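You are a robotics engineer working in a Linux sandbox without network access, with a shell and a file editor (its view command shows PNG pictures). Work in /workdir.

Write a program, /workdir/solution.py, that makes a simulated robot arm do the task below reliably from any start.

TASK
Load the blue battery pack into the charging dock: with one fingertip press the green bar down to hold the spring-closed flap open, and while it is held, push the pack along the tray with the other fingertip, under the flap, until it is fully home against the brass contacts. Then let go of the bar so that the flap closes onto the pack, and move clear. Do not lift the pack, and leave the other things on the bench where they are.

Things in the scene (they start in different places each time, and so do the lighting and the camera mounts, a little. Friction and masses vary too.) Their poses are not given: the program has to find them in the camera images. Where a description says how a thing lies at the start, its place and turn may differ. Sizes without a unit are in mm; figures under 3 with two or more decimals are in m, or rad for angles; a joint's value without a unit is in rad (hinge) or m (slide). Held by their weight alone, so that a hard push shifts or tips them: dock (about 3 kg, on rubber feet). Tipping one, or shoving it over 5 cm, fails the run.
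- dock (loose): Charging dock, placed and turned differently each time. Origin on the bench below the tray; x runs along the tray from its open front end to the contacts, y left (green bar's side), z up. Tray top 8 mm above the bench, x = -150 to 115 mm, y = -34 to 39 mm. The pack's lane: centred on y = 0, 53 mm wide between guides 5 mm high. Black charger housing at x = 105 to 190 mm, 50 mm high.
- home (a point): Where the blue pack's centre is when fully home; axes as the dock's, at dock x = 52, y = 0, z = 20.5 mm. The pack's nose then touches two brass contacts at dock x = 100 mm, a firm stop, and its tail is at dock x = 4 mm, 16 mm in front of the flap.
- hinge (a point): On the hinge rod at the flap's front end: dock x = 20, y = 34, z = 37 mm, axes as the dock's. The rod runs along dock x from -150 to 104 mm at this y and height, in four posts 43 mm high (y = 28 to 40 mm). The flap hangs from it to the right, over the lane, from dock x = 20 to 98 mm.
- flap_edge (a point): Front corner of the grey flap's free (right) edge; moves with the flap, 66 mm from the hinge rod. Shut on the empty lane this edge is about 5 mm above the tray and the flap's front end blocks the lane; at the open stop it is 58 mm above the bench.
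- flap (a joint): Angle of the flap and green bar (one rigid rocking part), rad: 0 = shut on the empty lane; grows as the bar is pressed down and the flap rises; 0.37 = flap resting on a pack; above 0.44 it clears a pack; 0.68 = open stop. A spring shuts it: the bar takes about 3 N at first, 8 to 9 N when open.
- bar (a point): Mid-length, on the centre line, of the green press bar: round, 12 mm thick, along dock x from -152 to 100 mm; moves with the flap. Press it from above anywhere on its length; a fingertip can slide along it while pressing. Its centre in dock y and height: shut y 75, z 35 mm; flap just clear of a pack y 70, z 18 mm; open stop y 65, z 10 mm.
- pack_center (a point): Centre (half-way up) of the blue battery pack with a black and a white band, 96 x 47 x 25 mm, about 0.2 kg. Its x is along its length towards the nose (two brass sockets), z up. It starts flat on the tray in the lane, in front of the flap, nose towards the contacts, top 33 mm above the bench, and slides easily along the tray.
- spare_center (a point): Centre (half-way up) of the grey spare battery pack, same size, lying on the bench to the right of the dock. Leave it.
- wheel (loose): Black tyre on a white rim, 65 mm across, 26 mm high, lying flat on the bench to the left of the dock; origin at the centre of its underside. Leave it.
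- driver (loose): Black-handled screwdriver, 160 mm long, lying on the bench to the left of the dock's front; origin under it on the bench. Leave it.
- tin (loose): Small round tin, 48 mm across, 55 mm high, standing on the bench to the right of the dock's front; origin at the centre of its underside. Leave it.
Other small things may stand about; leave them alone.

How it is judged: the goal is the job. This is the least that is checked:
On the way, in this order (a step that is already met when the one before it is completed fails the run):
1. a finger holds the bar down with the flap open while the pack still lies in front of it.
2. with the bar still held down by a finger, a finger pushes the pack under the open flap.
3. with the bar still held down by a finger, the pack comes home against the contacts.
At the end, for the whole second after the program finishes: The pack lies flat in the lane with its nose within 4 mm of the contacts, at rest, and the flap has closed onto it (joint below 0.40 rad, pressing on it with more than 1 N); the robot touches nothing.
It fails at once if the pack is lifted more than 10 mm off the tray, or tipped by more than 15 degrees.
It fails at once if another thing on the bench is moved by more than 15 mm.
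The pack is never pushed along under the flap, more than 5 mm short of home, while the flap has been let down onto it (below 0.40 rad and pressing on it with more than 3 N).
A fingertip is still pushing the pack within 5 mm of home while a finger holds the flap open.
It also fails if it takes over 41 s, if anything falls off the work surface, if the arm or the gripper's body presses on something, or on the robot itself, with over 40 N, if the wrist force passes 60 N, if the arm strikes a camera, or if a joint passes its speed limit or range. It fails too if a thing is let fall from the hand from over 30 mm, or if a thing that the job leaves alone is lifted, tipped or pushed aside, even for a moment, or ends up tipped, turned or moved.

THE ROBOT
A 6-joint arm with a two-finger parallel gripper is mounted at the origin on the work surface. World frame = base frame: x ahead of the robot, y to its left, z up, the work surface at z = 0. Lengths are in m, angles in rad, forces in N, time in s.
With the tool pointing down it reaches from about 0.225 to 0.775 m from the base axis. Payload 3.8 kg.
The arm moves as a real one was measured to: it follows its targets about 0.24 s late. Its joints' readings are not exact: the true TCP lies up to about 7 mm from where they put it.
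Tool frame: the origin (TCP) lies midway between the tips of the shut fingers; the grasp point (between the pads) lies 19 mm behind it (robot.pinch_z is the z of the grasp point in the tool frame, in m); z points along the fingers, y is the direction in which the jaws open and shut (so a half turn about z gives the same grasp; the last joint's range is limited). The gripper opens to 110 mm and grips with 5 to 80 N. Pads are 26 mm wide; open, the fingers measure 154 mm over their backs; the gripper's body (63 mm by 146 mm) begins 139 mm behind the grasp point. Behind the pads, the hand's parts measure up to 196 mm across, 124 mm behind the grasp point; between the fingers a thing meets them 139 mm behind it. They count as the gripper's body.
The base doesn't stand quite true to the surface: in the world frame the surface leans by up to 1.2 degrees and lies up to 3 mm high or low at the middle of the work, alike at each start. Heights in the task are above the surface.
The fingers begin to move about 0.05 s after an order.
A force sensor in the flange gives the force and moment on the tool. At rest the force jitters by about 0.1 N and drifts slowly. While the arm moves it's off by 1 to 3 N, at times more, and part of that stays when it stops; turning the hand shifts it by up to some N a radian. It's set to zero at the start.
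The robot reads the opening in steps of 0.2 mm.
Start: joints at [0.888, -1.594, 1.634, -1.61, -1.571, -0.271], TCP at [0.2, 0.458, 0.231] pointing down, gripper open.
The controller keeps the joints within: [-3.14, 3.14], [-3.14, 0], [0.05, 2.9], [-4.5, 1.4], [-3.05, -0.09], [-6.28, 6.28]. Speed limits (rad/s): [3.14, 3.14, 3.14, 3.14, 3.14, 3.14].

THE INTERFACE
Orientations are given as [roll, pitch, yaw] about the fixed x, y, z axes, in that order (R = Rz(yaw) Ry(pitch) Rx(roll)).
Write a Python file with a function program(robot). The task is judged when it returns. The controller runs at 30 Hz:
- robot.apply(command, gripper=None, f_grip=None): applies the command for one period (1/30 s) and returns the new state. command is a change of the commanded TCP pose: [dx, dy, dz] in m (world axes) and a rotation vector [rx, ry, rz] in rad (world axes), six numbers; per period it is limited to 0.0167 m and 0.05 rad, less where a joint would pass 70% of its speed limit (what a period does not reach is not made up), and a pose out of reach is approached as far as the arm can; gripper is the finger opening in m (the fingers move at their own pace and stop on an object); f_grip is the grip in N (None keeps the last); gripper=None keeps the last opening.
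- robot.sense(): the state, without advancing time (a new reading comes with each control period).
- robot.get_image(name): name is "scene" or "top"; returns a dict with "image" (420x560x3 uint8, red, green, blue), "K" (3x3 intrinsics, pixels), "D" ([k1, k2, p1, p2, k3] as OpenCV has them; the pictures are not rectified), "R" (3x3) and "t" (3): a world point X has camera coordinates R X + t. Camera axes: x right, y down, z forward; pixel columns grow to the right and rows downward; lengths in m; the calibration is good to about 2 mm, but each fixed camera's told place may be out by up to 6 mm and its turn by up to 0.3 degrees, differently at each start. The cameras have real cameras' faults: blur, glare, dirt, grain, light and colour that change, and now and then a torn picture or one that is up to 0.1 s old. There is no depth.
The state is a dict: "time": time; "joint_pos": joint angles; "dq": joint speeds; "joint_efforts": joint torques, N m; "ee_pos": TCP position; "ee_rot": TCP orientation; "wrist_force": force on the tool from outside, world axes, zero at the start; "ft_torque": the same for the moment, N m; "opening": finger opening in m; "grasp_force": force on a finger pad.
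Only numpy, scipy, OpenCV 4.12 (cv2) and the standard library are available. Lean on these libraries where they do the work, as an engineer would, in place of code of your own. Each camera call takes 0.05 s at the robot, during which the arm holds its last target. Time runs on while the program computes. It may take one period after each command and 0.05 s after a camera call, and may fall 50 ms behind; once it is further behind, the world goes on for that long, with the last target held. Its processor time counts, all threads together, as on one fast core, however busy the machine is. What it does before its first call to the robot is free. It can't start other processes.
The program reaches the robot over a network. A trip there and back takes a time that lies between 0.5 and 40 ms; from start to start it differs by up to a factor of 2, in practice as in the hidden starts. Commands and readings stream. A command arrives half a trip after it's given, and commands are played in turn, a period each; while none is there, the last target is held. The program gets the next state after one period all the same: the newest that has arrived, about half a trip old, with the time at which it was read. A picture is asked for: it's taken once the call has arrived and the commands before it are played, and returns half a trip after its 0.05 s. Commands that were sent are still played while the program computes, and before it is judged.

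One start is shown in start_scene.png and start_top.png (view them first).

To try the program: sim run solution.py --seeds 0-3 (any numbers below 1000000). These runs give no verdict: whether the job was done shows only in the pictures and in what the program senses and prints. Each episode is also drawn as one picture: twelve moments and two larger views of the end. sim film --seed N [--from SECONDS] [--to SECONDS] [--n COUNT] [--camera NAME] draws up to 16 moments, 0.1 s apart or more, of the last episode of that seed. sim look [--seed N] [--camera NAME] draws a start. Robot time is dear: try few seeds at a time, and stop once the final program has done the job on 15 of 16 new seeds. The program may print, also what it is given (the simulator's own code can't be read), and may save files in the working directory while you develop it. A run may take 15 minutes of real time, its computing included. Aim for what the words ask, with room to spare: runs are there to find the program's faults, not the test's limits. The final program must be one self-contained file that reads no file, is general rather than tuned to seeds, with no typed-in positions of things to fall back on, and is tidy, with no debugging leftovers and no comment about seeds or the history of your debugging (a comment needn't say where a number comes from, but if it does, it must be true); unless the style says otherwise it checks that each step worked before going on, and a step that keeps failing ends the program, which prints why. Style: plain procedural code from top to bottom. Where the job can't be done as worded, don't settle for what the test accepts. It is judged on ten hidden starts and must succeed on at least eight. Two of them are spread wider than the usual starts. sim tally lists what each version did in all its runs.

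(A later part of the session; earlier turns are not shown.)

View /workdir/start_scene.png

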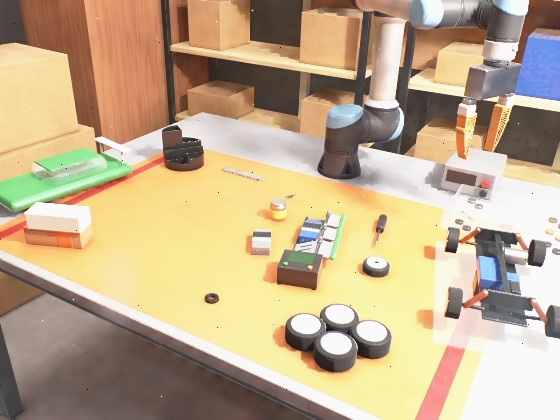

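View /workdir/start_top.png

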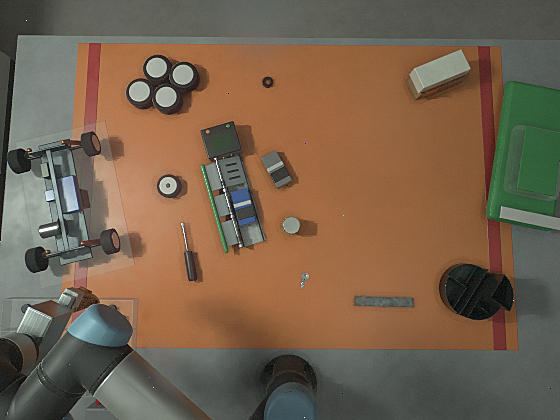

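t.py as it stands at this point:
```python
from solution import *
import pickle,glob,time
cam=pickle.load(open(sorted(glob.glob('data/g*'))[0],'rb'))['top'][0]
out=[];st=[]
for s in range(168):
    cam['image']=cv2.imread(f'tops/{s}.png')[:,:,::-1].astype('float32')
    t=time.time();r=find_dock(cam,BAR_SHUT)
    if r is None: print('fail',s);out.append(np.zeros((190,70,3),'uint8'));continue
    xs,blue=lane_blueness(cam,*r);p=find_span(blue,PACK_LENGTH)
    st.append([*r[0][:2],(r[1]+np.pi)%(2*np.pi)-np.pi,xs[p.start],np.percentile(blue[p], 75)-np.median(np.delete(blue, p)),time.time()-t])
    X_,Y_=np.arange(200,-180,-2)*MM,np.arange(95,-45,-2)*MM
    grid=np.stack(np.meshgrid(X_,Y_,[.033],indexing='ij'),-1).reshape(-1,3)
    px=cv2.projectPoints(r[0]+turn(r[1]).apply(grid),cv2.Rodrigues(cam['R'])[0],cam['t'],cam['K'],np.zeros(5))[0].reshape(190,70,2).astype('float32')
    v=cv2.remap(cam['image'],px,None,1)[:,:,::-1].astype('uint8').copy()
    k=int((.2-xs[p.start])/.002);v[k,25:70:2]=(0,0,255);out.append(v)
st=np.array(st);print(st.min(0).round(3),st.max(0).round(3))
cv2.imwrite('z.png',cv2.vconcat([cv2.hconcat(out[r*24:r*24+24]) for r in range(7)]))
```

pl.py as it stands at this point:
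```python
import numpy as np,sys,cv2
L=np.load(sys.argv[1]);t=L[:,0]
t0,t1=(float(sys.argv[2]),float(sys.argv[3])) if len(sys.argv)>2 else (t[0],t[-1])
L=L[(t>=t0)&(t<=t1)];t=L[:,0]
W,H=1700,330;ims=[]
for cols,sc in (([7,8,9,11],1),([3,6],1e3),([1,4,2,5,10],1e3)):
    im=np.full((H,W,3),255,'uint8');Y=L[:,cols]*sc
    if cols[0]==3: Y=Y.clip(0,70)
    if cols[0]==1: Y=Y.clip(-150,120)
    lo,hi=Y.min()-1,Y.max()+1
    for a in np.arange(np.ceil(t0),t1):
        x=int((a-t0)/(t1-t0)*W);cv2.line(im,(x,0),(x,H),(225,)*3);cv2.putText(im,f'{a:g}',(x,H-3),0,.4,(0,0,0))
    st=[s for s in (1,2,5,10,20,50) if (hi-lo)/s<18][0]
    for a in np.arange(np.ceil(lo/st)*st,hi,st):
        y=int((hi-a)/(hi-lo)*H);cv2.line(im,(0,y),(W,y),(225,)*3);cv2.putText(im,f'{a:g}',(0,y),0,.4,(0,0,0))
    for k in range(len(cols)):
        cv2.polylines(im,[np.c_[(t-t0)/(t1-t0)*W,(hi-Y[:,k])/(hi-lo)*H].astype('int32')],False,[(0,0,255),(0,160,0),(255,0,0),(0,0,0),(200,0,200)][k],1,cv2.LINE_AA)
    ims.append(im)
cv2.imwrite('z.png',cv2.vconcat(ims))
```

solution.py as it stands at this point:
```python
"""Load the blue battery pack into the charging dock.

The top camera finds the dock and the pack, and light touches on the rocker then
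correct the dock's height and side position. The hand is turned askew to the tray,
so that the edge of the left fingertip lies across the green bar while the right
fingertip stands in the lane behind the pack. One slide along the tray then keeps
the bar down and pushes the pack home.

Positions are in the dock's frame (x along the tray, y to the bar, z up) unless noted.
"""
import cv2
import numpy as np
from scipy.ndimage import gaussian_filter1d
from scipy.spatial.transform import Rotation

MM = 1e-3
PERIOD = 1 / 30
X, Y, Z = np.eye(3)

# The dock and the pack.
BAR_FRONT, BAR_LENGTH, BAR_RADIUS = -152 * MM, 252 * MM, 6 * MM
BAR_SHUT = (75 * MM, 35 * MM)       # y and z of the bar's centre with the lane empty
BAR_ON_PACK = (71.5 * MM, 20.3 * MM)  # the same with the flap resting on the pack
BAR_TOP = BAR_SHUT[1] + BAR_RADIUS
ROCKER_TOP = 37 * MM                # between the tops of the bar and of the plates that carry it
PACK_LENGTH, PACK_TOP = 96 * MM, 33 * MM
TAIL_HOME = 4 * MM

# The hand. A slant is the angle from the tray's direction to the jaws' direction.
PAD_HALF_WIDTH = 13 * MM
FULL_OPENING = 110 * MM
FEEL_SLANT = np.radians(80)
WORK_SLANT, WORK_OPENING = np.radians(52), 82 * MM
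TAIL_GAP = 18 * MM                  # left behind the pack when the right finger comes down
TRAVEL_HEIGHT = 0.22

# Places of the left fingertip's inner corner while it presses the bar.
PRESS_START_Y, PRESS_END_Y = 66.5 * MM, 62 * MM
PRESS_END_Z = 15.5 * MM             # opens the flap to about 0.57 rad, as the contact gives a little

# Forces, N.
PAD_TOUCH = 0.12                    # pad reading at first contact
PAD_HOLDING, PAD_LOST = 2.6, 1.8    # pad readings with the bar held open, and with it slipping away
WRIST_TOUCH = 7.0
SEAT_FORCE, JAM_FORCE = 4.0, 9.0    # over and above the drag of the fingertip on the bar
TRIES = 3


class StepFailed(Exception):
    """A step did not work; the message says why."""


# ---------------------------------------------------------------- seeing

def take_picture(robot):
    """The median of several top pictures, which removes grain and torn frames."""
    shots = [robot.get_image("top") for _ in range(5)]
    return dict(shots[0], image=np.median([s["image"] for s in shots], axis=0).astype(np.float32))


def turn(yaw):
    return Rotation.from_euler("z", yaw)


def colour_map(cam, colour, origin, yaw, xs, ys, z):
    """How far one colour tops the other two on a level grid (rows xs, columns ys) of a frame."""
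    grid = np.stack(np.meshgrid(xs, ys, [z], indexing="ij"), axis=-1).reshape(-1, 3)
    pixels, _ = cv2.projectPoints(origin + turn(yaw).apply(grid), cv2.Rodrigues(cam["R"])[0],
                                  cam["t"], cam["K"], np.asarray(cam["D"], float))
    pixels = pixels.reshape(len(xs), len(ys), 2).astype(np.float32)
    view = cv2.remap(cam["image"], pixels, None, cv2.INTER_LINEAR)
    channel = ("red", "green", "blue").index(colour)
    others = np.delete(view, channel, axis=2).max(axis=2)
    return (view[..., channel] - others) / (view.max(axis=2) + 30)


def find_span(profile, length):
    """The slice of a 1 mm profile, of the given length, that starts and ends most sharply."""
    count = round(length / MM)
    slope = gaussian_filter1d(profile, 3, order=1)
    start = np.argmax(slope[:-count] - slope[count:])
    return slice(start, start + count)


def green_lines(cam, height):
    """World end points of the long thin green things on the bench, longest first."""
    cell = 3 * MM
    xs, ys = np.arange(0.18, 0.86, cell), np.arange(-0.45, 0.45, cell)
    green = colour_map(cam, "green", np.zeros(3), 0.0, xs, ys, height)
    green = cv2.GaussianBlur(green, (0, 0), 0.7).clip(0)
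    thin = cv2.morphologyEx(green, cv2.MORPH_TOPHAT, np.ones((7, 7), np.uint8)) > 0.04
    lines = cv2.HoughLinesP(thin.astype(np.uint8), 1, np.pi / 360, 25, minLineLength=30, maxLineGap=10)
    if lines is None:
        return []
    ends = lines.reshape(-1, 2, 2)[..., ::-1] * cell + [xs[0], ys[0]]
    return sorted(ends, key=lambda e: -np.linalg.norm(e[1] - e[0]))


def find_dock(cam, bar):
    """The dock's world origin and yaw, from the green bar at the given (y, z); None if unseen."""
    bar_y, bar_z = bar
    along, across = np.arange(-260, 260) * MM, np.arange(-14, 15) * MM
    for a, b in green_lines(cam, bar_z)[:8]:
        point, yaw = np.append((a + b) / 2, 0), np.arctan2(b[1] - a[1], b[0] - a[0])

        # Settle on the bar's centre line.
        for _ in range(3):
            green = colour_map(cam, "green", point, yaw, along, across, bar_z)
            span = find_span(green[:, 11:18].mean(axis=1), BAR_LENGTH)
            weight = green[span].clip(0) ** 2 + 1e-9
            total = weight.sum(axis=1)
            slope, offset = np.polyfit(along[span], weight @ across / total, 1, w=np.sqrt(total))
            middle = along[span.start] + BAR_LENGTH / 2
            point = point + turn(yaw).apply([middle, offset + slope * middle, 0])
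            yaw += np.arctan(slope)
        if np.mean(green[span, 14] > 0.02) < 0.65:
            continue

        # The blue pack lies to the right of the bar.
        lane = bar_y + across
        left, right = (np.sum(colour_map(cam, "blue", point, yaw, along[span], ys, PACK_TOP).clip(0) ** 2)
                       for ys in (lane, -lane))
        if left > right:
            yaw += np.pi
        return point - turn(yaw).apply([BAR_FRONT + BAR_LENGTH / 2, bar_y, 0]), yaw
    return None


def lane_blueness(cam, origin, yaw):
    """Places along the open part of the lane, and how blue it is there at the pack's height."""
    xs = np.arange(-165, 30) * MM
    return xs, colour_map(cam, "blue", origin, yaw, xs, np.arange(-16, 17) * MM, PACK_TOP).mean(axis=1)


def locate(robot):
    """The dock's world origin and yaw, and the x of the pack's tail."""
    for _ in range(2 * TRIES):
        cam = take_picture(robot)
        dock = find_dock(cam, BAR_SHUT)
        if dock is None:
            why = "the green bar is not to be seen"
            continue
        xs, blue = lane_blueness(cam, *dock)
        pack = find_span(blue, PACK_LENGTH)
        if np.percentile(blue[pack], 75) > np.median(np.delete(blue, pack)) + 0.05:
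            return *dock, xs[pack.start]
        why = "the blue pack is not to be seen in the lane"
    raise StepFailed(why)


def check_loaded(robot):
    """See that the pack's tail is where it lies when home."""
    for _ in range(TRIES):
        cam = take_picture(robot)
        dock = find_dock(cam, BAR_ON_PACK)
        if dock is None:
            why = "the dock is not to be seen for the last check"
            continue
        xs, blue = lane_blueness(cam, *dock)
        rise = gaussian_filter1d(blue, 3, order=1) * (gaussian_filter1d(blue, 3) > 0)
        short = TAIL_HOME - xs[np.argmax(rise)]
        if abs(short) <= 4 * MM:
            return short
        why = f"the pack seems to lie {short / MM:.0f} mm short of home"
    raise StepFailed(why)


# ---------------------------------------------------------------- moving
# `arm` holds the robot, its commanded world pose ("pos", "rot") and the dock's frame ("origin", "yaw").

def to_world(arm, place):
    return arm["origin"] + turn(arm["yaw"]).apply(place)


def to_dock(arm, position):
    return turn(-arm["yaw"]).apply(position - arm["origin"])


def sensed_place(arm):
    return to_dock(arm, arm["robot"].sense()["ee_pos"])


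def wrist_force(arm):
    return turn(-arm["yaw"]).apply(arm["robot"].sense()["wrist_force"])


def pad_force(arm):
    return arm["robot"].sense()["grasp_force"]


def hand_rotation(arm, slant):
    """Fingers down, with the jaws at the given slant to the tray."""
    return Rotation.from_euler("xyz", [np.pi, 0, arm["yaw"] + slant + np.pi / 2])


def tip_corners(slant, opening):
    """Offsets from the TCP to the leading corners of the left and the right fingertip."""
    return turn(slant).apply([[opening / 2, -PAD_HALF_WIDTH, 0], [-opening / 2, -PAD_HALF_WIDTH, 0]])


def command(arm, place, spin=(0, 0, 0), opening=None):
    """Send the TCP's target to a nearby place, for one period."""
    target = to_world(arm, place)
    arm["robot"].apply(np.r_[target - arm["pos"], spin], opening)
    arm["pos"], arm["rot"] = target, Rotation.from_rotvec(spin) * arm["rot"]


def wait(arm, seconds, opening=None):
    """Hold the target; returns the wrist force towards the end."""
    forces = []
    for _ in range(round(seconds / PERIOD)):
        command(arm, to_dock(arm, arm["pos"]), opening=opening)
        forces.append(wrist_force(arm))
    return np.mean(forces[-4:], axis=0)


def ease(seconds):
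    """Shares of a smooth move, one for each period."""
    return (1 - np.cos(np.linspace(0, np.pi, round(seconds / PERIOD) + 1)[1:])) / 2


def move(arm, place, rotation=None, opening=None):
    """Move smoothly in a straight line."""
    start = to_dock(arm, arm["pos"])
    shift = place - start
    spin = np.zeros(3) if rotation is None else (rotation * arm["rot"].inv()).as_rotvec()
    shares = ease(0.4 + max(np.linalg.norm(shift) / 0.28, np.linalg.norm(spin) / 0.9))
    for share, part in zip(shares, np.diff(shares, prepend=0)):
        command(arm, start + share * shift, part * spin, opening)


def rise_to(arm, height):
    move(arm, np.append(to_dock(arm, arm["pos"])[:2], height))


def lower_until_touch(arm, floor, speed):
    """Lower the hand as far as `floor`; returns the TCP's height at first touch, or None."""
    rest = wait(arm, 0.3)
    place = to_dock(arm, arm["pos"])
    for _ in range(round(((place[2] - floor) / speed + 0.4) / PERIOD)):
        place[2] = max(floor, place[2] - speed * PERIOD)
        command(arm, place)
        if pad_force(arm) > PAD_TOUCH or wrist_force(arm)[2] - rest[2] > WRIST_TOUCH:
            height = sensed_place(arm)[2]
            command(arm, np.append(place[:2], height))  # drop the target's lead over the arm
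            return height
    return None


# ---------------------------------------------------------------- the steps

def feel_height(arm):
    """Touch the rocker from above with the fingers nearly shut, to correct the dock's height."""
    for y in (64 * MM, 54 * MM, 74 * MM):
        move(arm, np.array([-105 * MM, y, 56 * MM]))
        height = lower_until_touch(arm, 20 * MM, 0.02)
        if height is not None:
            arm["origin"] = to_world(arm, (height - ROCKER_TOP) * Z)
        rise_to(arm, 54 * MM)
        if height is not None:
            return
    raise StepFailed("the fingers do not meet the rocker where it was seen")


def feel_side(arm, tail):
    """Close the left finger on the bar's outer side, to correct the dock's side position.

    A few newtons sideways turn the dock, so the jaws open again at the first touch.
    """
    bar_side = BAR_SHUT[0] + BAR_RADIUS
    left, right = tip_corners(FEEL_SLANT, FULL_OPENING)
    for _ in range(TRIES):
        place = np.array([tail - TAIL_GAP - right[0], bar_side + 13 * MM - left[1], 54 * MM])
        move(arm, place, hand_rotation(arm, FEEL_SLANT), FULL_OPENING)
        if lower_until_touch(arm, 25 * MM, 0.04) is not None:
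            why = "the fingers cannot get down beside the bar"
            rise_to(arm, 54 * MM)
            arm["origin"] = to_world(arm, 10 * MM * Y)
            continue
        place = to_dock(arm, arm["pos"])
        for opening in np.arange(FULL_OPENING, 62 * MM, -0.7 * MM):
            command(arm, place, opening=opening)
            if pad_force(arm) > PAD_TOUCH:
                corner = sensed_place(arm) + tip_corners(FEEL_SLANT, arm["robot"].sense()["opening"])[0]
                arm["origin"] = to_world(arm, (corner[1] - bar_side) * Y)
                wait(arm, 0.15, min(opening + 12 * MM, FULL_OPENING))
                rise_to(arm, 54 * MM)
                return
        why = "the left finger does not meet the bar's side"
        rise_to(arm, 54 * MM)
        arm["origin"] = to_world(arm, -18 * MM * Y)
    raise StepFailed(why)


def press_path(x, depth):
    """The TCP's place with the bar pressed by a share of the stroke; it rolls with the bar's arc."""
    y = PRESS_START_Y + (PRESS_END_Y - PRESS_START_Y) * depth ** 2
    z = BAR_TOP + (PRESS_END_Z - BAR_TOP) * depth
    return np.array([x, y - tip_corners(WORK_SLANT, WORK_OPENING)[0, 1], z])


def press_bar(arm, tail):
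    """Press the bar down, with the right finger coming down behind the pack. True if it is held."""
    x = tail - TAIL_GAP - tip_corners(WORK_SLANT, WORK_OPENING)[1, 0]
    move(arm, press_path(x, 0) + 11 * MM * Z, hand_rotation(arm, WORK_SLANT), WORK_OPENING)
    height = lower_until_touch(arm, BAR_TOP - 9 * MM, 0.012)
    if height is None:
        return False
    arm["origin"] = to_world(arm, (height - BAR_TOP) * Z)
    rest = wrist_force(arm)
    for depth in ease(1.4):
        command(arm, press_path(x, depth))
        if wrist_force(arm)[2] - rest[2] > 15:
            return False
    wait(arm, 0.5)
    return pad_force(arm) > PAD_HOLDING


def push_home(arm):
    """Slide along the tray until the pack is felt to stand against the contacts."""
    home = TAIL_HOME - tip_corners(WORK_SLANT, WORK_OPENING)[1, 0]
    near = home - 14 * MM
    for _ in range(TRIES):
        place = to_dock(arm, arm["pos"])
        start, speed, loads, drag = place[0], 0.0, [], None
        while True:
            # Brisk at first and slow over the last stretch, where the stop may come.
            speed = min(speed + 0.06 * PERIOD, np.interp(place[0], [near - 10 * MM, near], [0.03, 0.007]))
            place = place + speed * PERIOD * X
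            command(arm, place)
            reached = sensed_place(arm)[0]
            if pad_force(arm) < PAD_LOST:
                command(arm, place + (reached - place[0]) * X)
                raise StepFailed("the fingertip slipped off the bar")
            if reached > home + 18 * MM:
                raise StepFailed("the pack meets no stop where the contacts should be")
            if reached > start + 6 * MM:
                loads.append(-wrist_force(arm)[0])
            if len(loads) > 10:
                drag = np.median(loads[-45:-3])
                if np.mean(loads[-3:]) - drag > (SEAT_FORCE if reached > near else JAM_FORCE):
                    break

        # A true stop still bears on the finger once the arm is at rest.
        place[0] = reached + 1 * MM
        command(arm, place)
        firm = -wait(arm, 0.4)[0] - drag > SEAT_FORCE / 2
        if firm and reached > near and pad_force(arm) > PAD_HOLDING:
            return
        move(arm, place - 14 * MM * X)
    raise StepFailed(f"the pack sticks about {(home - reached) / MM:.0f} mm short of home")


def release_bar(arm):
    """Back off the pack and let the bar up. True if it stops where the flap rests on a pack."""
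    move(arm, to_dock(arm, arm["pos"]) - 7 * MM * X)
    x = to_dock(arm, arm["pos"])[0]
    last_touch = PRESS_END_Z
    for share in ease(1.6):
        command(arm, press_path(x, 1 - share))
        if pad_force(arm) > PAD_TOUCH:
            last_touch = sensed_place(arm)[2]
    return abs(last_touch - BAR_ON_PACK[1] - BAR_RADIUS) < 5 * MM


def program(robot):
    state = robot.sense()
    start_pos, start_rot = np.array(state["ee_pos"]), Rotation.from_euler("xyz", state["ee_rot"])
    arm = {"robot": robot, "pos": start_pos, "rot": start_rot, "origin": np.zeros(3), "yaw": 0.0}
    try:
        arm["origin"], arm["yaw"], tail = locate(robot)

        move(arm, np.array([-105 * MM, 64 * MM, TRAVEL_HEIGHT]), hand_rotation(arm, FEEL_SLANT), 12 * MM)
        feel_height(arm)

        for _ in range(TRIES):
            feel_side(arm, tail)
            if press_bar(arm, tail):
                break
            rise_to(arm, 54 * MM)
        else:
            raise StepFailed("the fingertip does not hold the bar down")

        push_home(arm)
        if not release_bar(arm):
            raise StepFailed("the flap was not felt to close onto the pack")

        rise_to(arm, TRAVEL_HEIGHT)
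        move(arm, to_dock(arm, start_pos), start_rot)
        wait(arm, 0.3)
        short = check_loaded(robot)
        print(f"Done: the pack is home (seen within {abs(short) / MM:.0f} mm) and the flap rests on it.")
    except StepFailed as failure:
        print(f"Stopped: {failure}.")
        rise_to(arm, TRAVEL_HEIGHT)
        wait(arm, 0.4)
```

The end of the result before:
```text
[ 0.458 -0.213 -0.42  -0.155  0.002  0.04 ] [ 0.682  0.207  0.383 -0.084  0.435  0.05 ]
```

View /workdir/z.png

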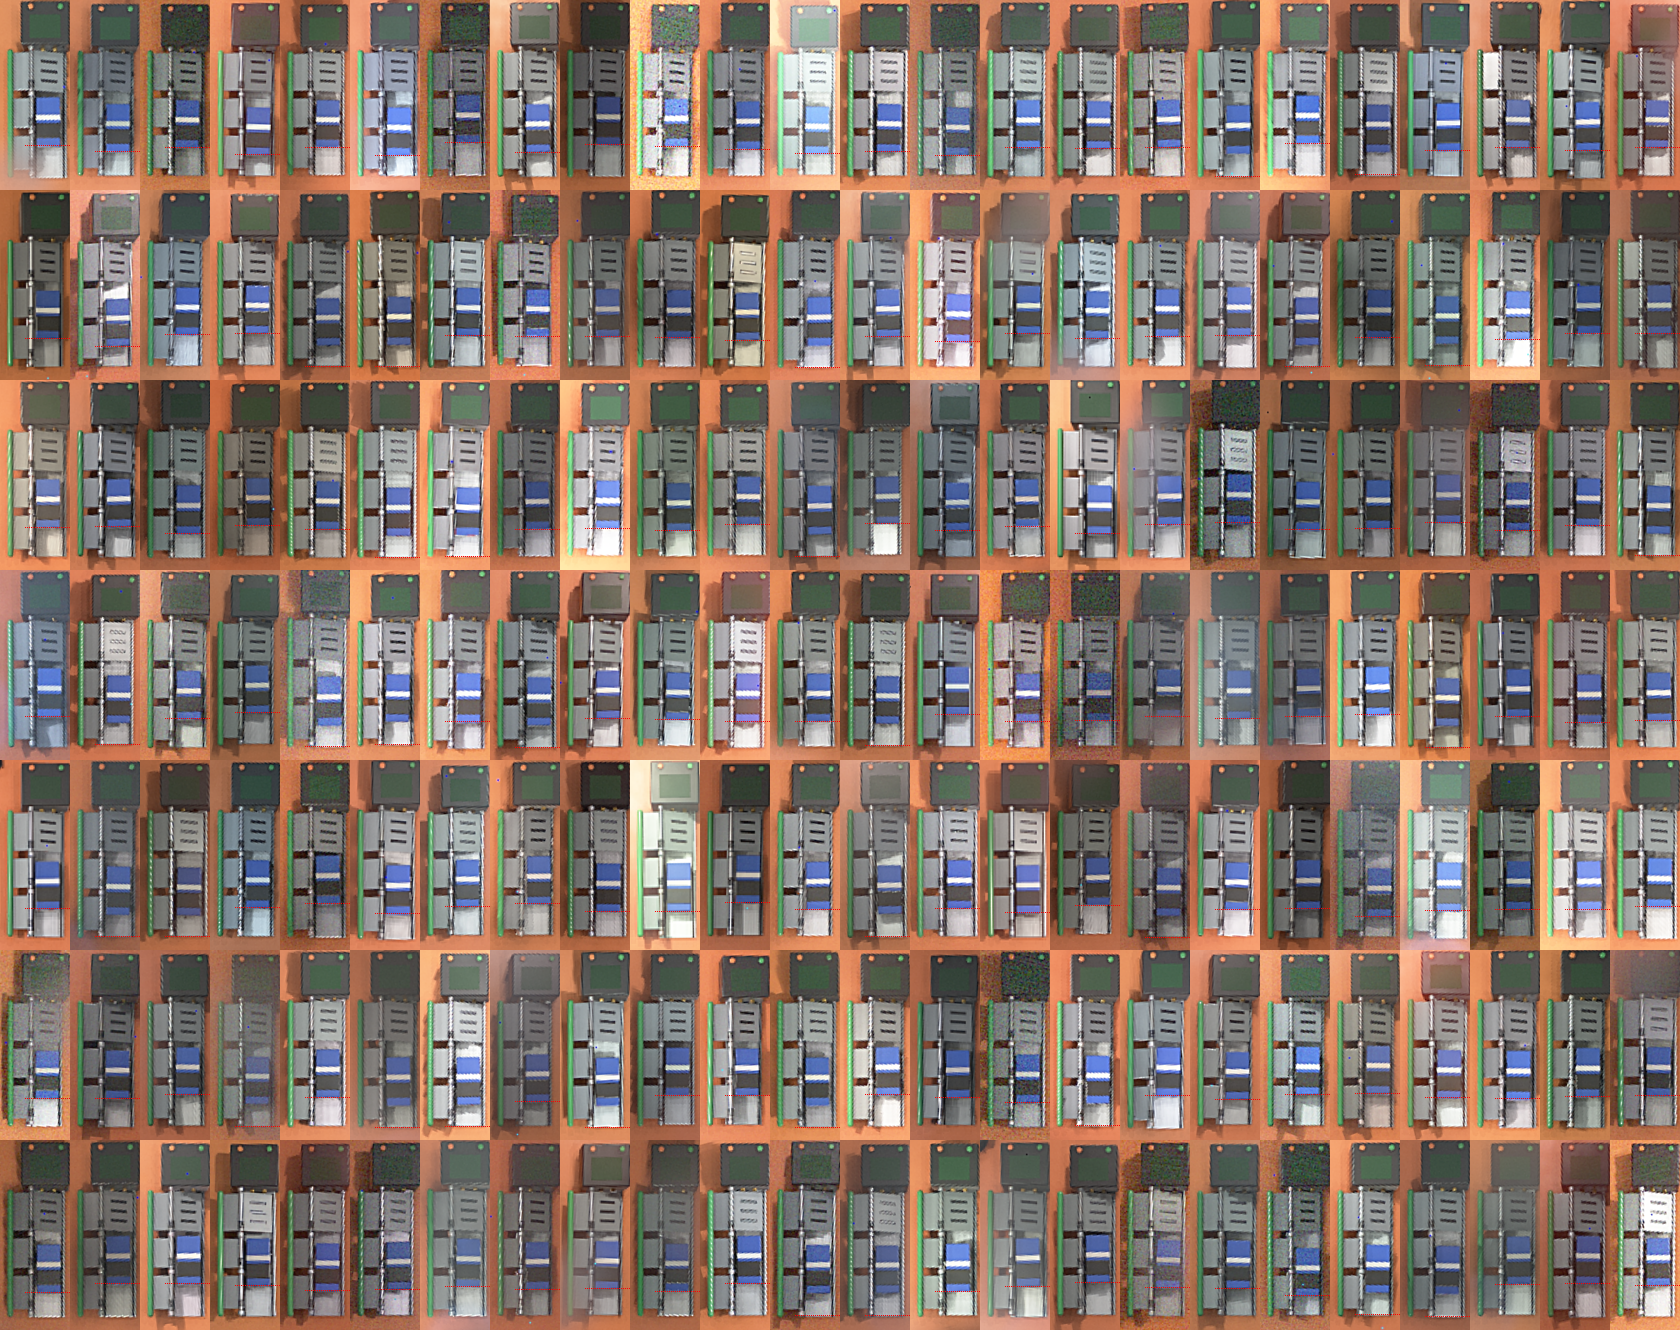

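```bash
cd /workdir; python3 - <<'E'
s=open('solution.py').read()
s=s.replace('''    return xs, colour_map(cam, "blue", origin, yaw, xs, np.arange(-16, 17) * MM, PACK_TOP).mean(axis=1)
''','''    blue = colour_map(cam, "blue", origin, yaw, xs, np.arange(-16, 17) * MM, PACK_TOP).mean(axis=1)
    return xs, blue.clip(np.median(blue[xs > -145 * MM].clip(0, 0.1)))  # neither the mat nor grey counts
''').replace('''    blue = colour_map(cam, "blue", origin, yaw, xs, np.arange(-16, 17) * MM, PACK_TOP).mean(axis=1)
    return xs, blue.clip(np.median(blue[xs > -145 * MM].clip(0, 0.1)))  # neither the mat nor grey counts
''','''    blue = colour_map(cam, "blue", origin, yaw, xs, np.arange(-16, 17) * MM, PACK_TOP).mean(axis=1)
    return xs, blue.clip(0)
''')
s=s.replace('''        rise = gaussian_filter1d(blue, 3, order=1) * (gaussian_filter1d(blue, 3) > 0)
        short = TAIL_HOME - xs[np.argmax(rise)]
''','''        short = TAIL_HOME - xs[np.argmax(gaussian_filter1d(blue, 3, order=1))]
''')
open('solution.py','w').write(s)
E
python3 t.py
cat > mk.sh <<'E'
cat solution.py > dev.py
cat >> dev.py <<'F'

_program=program; _command=command; LOG=[]; ST={}
def command(arm,place,spin=(0,0,0),opening=None):
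    _command(arm,place,spin,opening); s=arm['robot'].sense()
    ST.setdefault('o',arm['origin'].copy()); ST['arm']=arm
    LOG.append(np.r_[s['time'],place,sensed_place(arm),wrist_force(arm),s['opening'],s['grasp_force']])
def wrap(name):
    f=globals()[name]
    def g(*a):
        r=f(*a)
        if name=='locate': ST['loc']=r; print('loc',np.round(r[0],3),round(r[1],3),round(r[2],3))
        elif name=='check_loaded':
            cam=take_picture(a[0]); o,yw=find_dock(cam,BAR_ON_PACK); o0,y0,_=ST['loc']
            print('short',round(r*1e3,1),'dock moved',np.round(turn(-y0).apply(o-o0)*1e3,1),round(np.degrees((yw-y0+np.pi)%(2*np.pi)-np.pi),2))
            X_,Y_=np.arange(200,-180,-1)*MM,np.arange(95,-45,-1)*MM
            grid=np.stack(np.meshgrid(X_,Y_,[.033],indexing='ij'),-1).reshape(-1,3)
            px=cv2.projectPoints(o+turn(yw).apply(grid),cv2.Rodrigues(cam['R'])[0],cam['t'],cam['K'],np.zeros(5))[0].reshape(380,140,2).astype('float32')
            cv2.imwrite(f"/workdir/logs/{ST['o'][0]:.3f}_{ST['o'][1]:.3f}.png",cv2.remap(cam['image'],px,None,1)[:,:,::-1].astype('uint8'))
        else:
            arm=a[0]; print(name,r,f't={LOG[-1][0]:.1f}','corr',np.round(turn(-arm['yaw']).apply(arm['origin']-ST['o'])*1e3,1),'pad',round(LOG[-1][11],2),'x',round((LOG[-1][4]+tip_corners(WORK_SLANT,WORK_OPENING)[1,0])*1e3,1))
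        return r
    globals()[name]=g
for n in 'locate feel_height feel_side press_bar push_home release_bar check_loaded'.split(): wrap(n)
def program(robot):
    _program(robot)
    np.save(f"/workdir/logs/{ST['o'][0]:.3f}_{ST['o'][1]:.3f}.npy",LOG)
F
E
sh mk.sh; rm logs/*; sim run dev.py --seeds 6-7
```

View /workdir/z.png

```text
[ 0.458 -0.213 -0.42  -0.112  0.215  0.038] [ 0.682  0.207  0.383 -0.084  0.384  0.049]
seed 6: ran (29.15 s, 0.07 s of it while the program computed)
  peaks (forces smoothed over 0.04 s; joint_speed as a share of its limit): {'wrist_N': 19.11, 'joint_speed': 0.24}
  printed:
    loc [0.492 0.048 0.   ] 6.186 -0.084
    feel_height None t=5.4 corr [0.  0.  2.4] pad 0.0 x -120.0
    feel_side None t=9.3 corr [-0.   0.4  2.4] pad 0.0 x -120.2
    press_bar True t=13.8 corr [-0.   0.4 -0.2] pad 3.99 x -101.5
    push_home None t=21.1 corr [-0.   0.4 -0.2] pad 7.11 x 10.0
    release_bar True t=23.1 corr [-0.   0.4 -0.2] pad 0.0 x 3.9
    short 0.0 dock moved [-0.1 -0.   0. ] -0.02
    Done: the pack is home (seen within 0 mm) and the flap rests on it.
seed 7: ran (30.05 s)
  peaks (forces smoothed over 0.04 s; joint_speed as a share of its limit): {'wrist_N': 18.33, 'joint_speed': 0.23}
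  printed:
    loc [0.595 0.093 0.   ] 6.066 -0.103
    feel_height None t=5.5 corr [0.  0.  0.9] pad 0.0 x -120.0
    feel_side None t=9.4 corr [0.  0.6 0.9] pad 0.0 x -139.2
    press_bar True t=13.9 corr [ 0.   0.6 -1.8] pad 3.95 x -120.5
    push_home None t=21.9 corr [ 0.   0.6 -1.8] pad 6.96 x 10.8
    release_bar True t=23.9 corr [ 0.   0.6 -1.8] pad 0.0 x 4.7
    short 2.0 dock moved [-0.  -0.1  0. ] -0.0
    Done: the pack is home (seen within 2 mm) and the flap rests on it.
seed 6 drawn, picture: /workdir/pics/film_10_6.png
seed 7 drawn, picture: /workdir/pics/film_10_7.png
2 run
```

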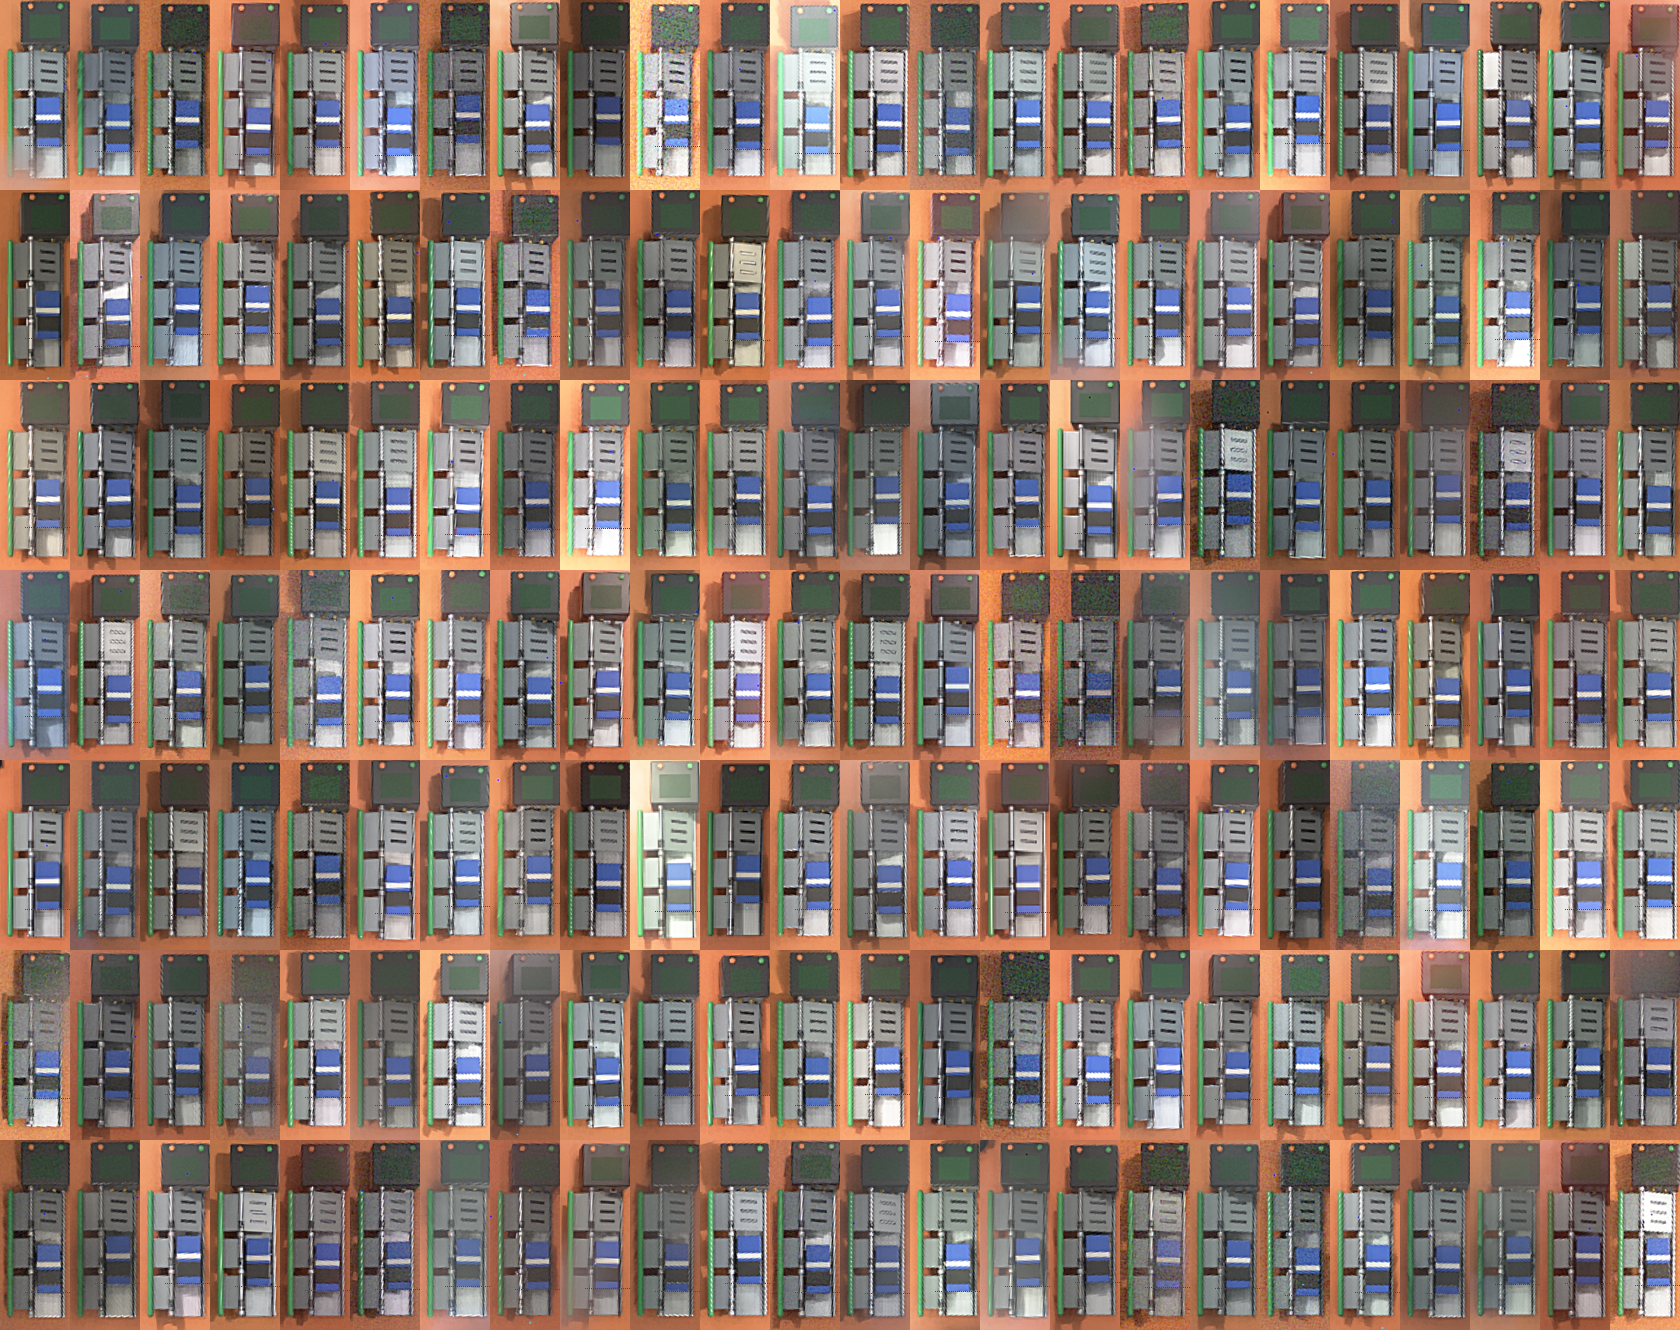

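```bash
cd /workdir; python3 pl.py logs/0.595_0.093.npy 3 26
```

View /workdir/z.png

View /workdir/pics/film_10_7.png

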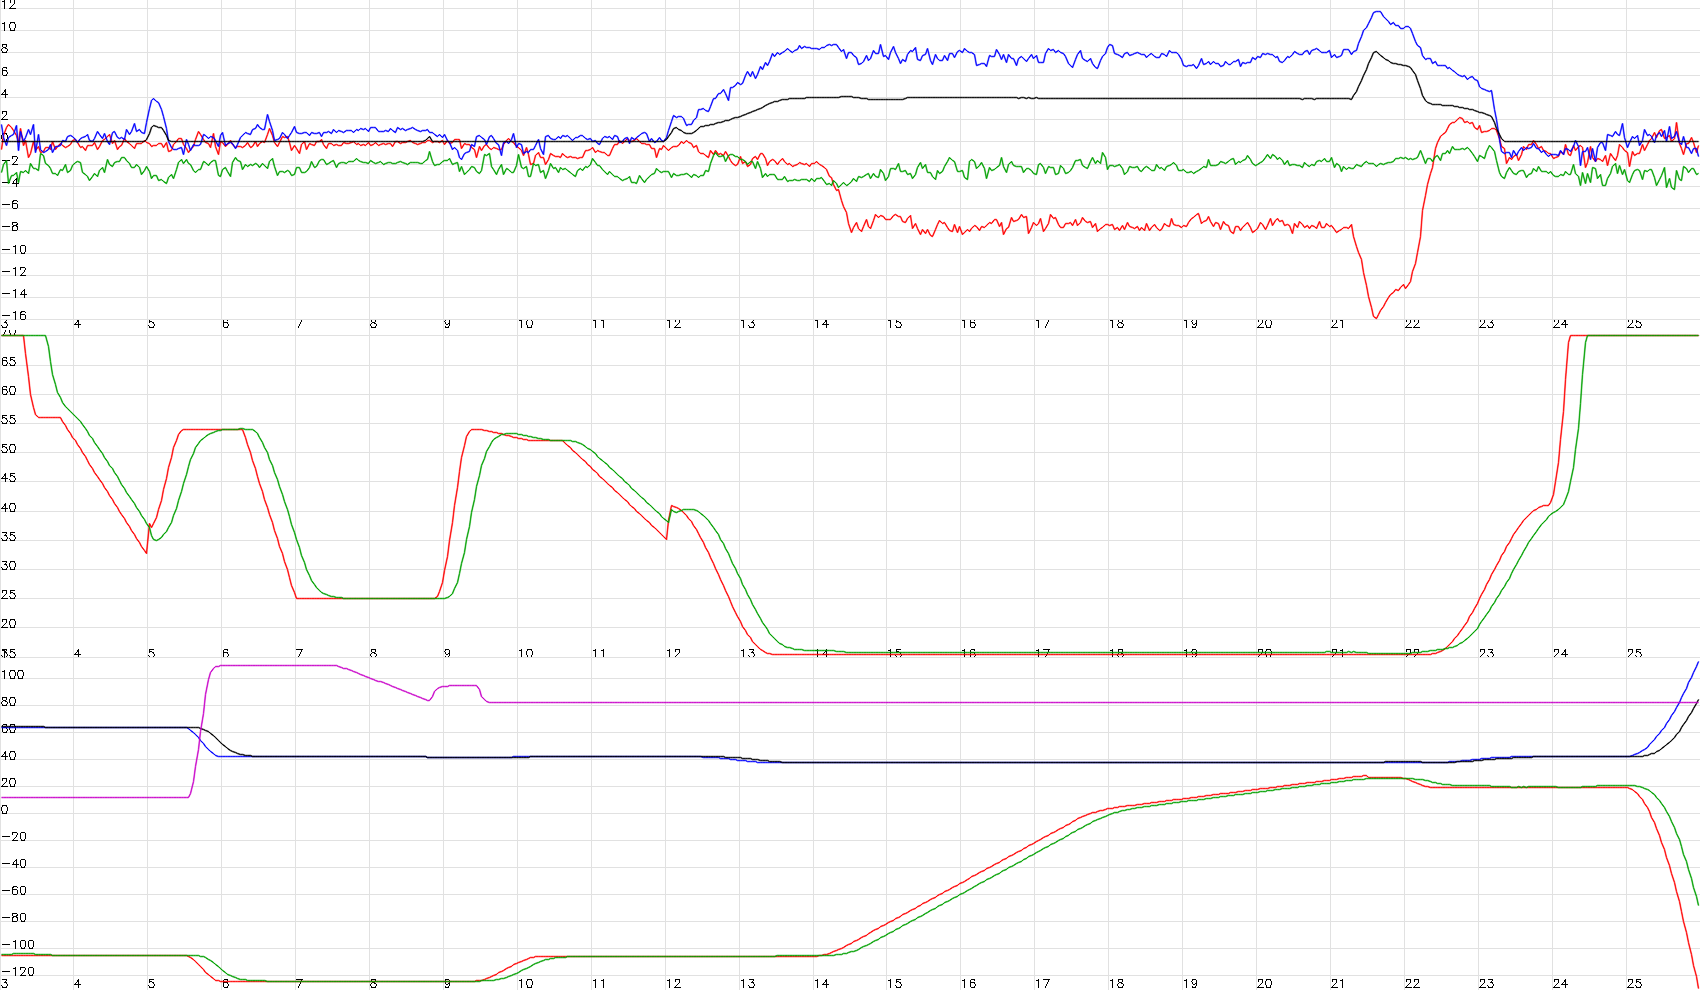

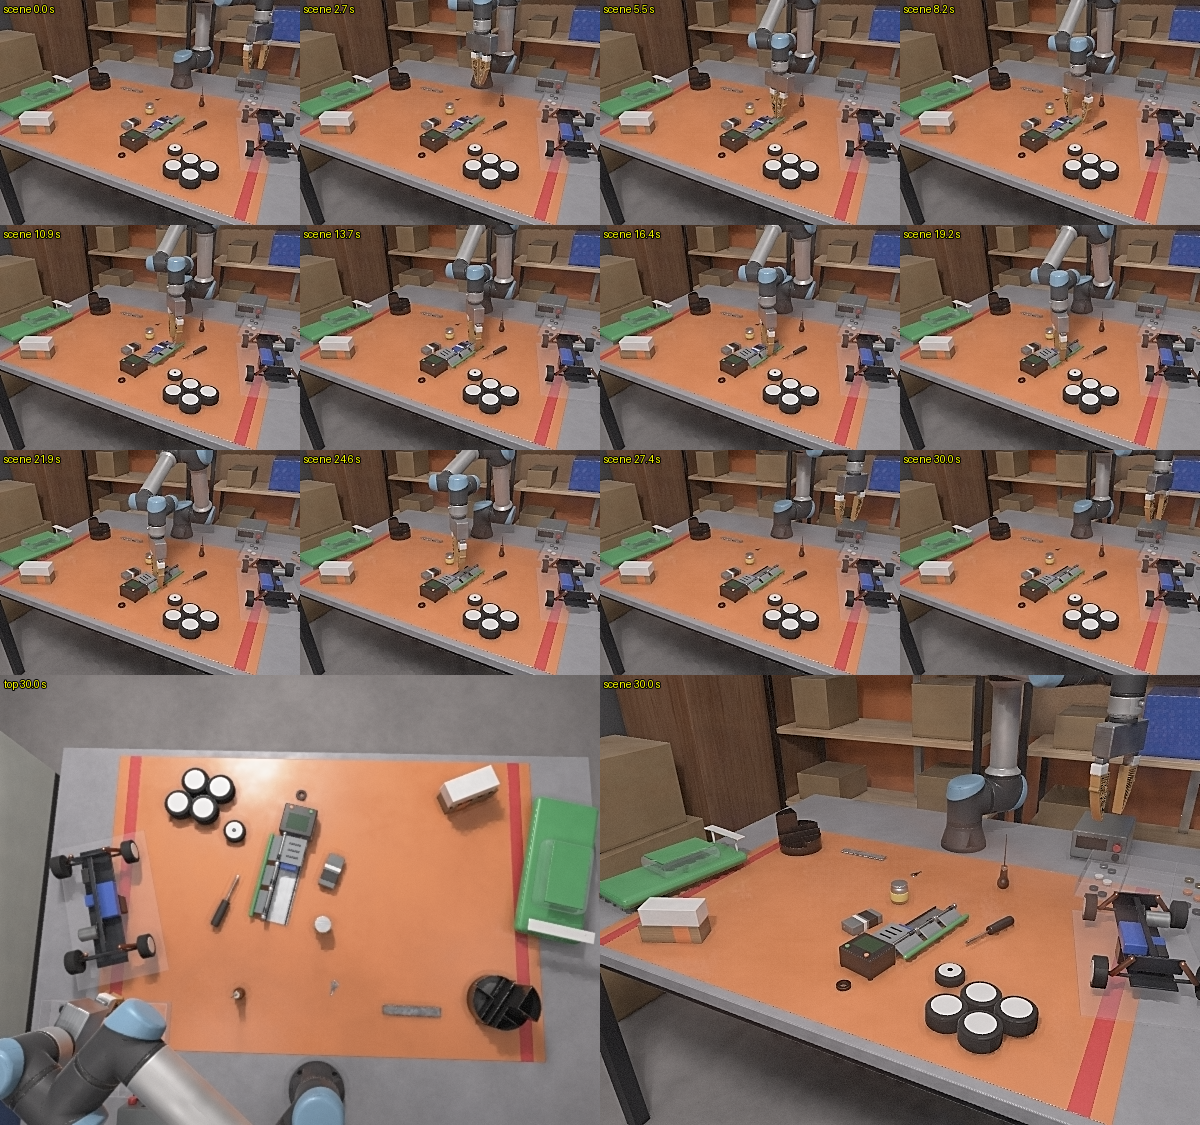

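```bash
cd /workdir; python3 - <<'E'
s=open('solution.py').read()
a=s.index("    near = home - 14 * MM"); b=s.index("        # A true stop")
s=s[:a]+'''    near = home - 14 * MM
    drag = BAR_DRAG - wrist_force(arm)[0]
    for _ in range(TRIES):
        place = to_dock(arm, arm["pos"])
        start, speed, loads = place[0], 0.0, []
        while True:
            # Brisk at first and slow over the last stretch, where the stop may come.
            speed = min(speed + 0.06 * PERIOD, np.interp(place[0], [near - 10 * MM, near], [0.03, 0.007]))
            place = place + speed * PERIOD * X
            command(arm, place)
            reached = sensed_place(arm)[0]
            if pad_force(arm) < PAD_LOST:
                command(arm, place + (reached - place[0]) * X)
                raise StepFailed("the fingertip slipped off the bar")
            if reached > home + 22 * MM:
                raise StepFailed("the pack meets no stop where the contacts should be")
            loads.append(-wrist_force(arm)[0])
            if reached > start + 25 * MM:
                drag = np.median(loads[-45:-3])
            if np.mean(loads[-3:]) - drag > (SEAT_FORCE if reached > near else JAM_FORCE):
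                break

'''+s[b:]
s=s.replace("SEAT_FORCE, JAM_FORCE = 4.0, 9.0    # over and above the drag of the fingertip on the bar",
"BAR_DRAG = 7.0                      # of the fingertip sliding on the bar, until it has been measured\nSEAT_FORCE, JAM_FORCE = 4.0, 9.0    # over and above that drag")
s=s.replace("- 7 * MM * X)","- 8 * MM * X)")
open('solution.py','w').write(s)
E
sh mk.sh
i=0; for e in "8,17,7,0.8" "-8,-16,-7,-0.8"; do sed "s/r=f(\*a)/r=f(*a)\n        if name=='locate': ST['true']=r; E=np.array([$e]); r=(r[0]+turn(r[1]).apply(E[:3]*MM),r[1]+np.radians(E[3]),r[2])/; s/o0,y0,_=ST\['loc'\]/o0,y0,_=ST['true']/" dev.py > inj$i.py; sim run inj$i.py --seeds $((8+i)); i=$((i+1)); done
```

```text
seed 8: ran (32.13 s)
  peaks (forces smoothed over 0.04 s; joint_speed as a share of its limit): {'wrist_N': 19.06, 'joint_speed': 0.25}
  printed:
    loc [0.552 0.106 0.007] 0.241 -0.087
    feel_height None t=5.4 corr [ 0.   0.  -3.6] pad 0.0 x -120.0
    feel_side None t=13.8 corr [ -0.  -15.9  -3.6] pad 0.0 x -123.2
    press_bar True t=18.5 corr [ -0.  -15.9  -7.4] pad 3.75 x -104.5
    push_home None t=24.4 corr [ -0.  -15.9  -7.4] pad 7.48 x 0.1
    release_bar True t=26.4 corr [ -0.  -15.9  -7.4] pad 0.0 x -7.1
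    short 1.0 dock moved [0.5 0.1 0. ] -0.02
    Done: the pack is home (seen within 1 mm) and the flap rests on it.
seed 8 drawn, picture: /workdir/pics/film_11_8.png
1 run
seed 9: ran (28.74 s, 0.05 s of it while the program computed)
  peaks (forces smoothed over 0.04 s; joint_speed as a share of its limit): {'wrist_N': 20.39, 'joint_speed': 0.26}
  printed:
    loc [ 0.662 -0.054 -0.007] 0.209 -0.092
    feel_height None t=5.8 corr [0.  0.  5.2] pad 0.0 x -120.0
    feel_side None t=8.7 corr [-0.  10.8  5.2] pad 0.0 x -128.2
    press_bar True t=13.1 corr [-0.  10.8  5.2] pad 3.74 x -109.6
    push_home None t=20.4 corr [-0.  10.8  5.2] pad 7.48 x 9.0
    release_bar True t=22.4 corr [-0.  10.8  5.2] pad 0.0 x 1.9
    short 3.0 dock moved [0.6 0.  0. ] 0.0
    Done: the pack is home (seen within 3 mm) and the flap rests on it.
seed 9 drawn, picture: /workdir/pics/film_12_9.png
1 run
```

```bash
cd /workdir; python3 - <<'E'
s=open('solution.py').read()
s=s.replace("PACK_LENGTH, PACK_TOP = 96 * MM, 33 * MM","PACK_LENGTH, PACK_MID_HEIGHT = 96 * MM, 20.5 * MM")
s=s.replace('''        lane = bar_y + across
        left, right = (np.sum(colour_map(cam, "blue", point, yaw, along[span], ys, PACK_TOP).clip(0) ** 2)
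                       for ys in (lane, -lane))
        if left > right:
''','''        left, right = (colour_map(cam, "blue", point, yaw, along[span], y + across, PACK_MID_HEIGHT).clip(0)
                       for y in (bar_y, -bar_y))
        if np.sum(left ** 2) > np.sum(right ** 2):
''')
s=s.replace('''    blue = colour_map(cam, "blue", origin, yaw, xs, np.arange(-16, 17) * MM, PACK_TOP).mean(axis=1)
    return xs, blue.clip(0)''','''    blue = colour_map(cam, "blue", origin, yaw, xs, np.arange(-16, 17) * MM, PACK_MID_HEIGHT)
    return xs, blue.mean(axis=1).clip(0)''').replace("and how blue it is there at the pack's height.","and how blue it is there.")
open('solution.py','w').write(s)
E
grep -n PACK_TOP solution.py; python3 t.py; sh mk.sh; rm logs/*; sim run dev.py --seeds 1000-1003 | grep -v drawn
```

```text
[ 0.458 -0.213 -0.42  -0.111  0.215  0.042] [ 0.682  0.207  0.383 -0.081  0.385  0.06 ]
seed 1000: ran (29.82 s)
  peaks (forces smoothed over 0.04 s; joint_speed as a share of its limit): {'wrist_N': 19.88, 'joint_speed': 0.26}
  printed:
    loc [ 0.563 -0.015  0.   ] 6.046 -0.097
    feel_height None t=5.4 corr [0.  0.  3.1] pad 0.0 x -120.0
    feel_side None t=10.0 corr [-0.  -6.2  3.1] pad 0.0 x -133.2
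    press_bar True t=14.7 corr [-0.  -6.2 -1.1] pad 3.98 x -114.5
    push_home None t=21.6 corr [-0.  -6.2 -1.1] pad 7.54 x 4.6
    release_bar True t=23.6 corr [-0.  -6.2 -1.1] pad 0.0 x -2.5
    short 0.0 dock moved [-0.7  0.1  0. ] 0.02
    Done: the pack is home (seen within 0 mm) and the flap rests on it.
seed 1001: ran (31.03 s, 0.05 s of it while the program computed)
  peaks (forces smoothed over 0.04 s; joint_speed as a share of its limit): {'wrist_N': 18.26, 'joint_speed': 0.35}
  printed:
    loc [ 0.55  -0.225  0.   ] 0.282 -0.107
    feel_height None t=6.1 corr [0.  0.  3.6] pad 0.0 x -120.0
    feel_side None t=10.1 corr [-0.   0.3  3.6] pad 0.0 x -143.2
    press_bar True t=14.7 corr [-0.   0.3  0.5] pad 3.7 x -124.8
    push_home None t=22.6 corr [-0.   0.3  0.5] pad 7.16 x 9.3
    release_bar True t=24.6 corr [-0.   0.3  0.5] pad 0.0 x 2.3
    short -2.0 dock moved [0.4 0.2 0. ] 0.05
    Done: the pack is home (seen within 2 mm) and the flap rests on it.
seed 1002: ran (28.72 s)
  peaks (forces smoothed over 0.04 s; joint_speed as a share of its limit): {'wrist_N': 19.57, 'joint_speed': 0.27}
  printed:
    loc [0.511 0.013 0.   ] 6.197 -0.101
    feel_height None t=5.4 corr [0.  0.  0.6] pad 0.0 x -120.0
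    feel_side None t=9.2 corr [0.  2.2 0.6] pad 0.0 x -137.2
    press_bar True t=13.6 corr [ 0.   2.2 -0.3] pad 3.96 x -118.5
    push_home None t=20.6 corr [ 0.   2.2 -0.3] pad 7.19 x 4.4
    release_bar True t=22.6 corr [ 0.   2.2 -0.3] pad 0.0 x -2.7
    short 0.0 dock moved [-0.2 -0.   0. ] 0.01
    Done: the pack is home (seen within 0 mm) and the flap rests on it.
seed 1003: ran (29.72 s)
  peaks (forces smoothed over 0.04 s; joint_speed as a share of its limit): {'wrist_N': 20.5, 'joint_speed': 0.32}
  printed:
    loc [ 0.568 -0.144  0.   ] 0.125 -0.09
    feel_height None t=5.8 corr [0.  0.  3.6] pad 0.0 x -120.0
    feel_side None t=10.2 corr [ 0.  -5.5  3.6] pad 0.0 x -126.2
    press_bar True t=14.9 corr [ 0.  -5.5 -0.3] pad 3.8 x -107.6
    push_home None t=21.4 corr [ 0.  -5.5 -0.3] pad 7.53 x 3.5
    release_bar True t=23.5 corr [ 0.  -5.5 -0.3] pad 0.0 x -3.5
    short -1.0 dock moved [0.1 0.2 0. ] 0.07
    Done: the pack is home (seen within 1 mm) and the flap rests on it.
4 run
```

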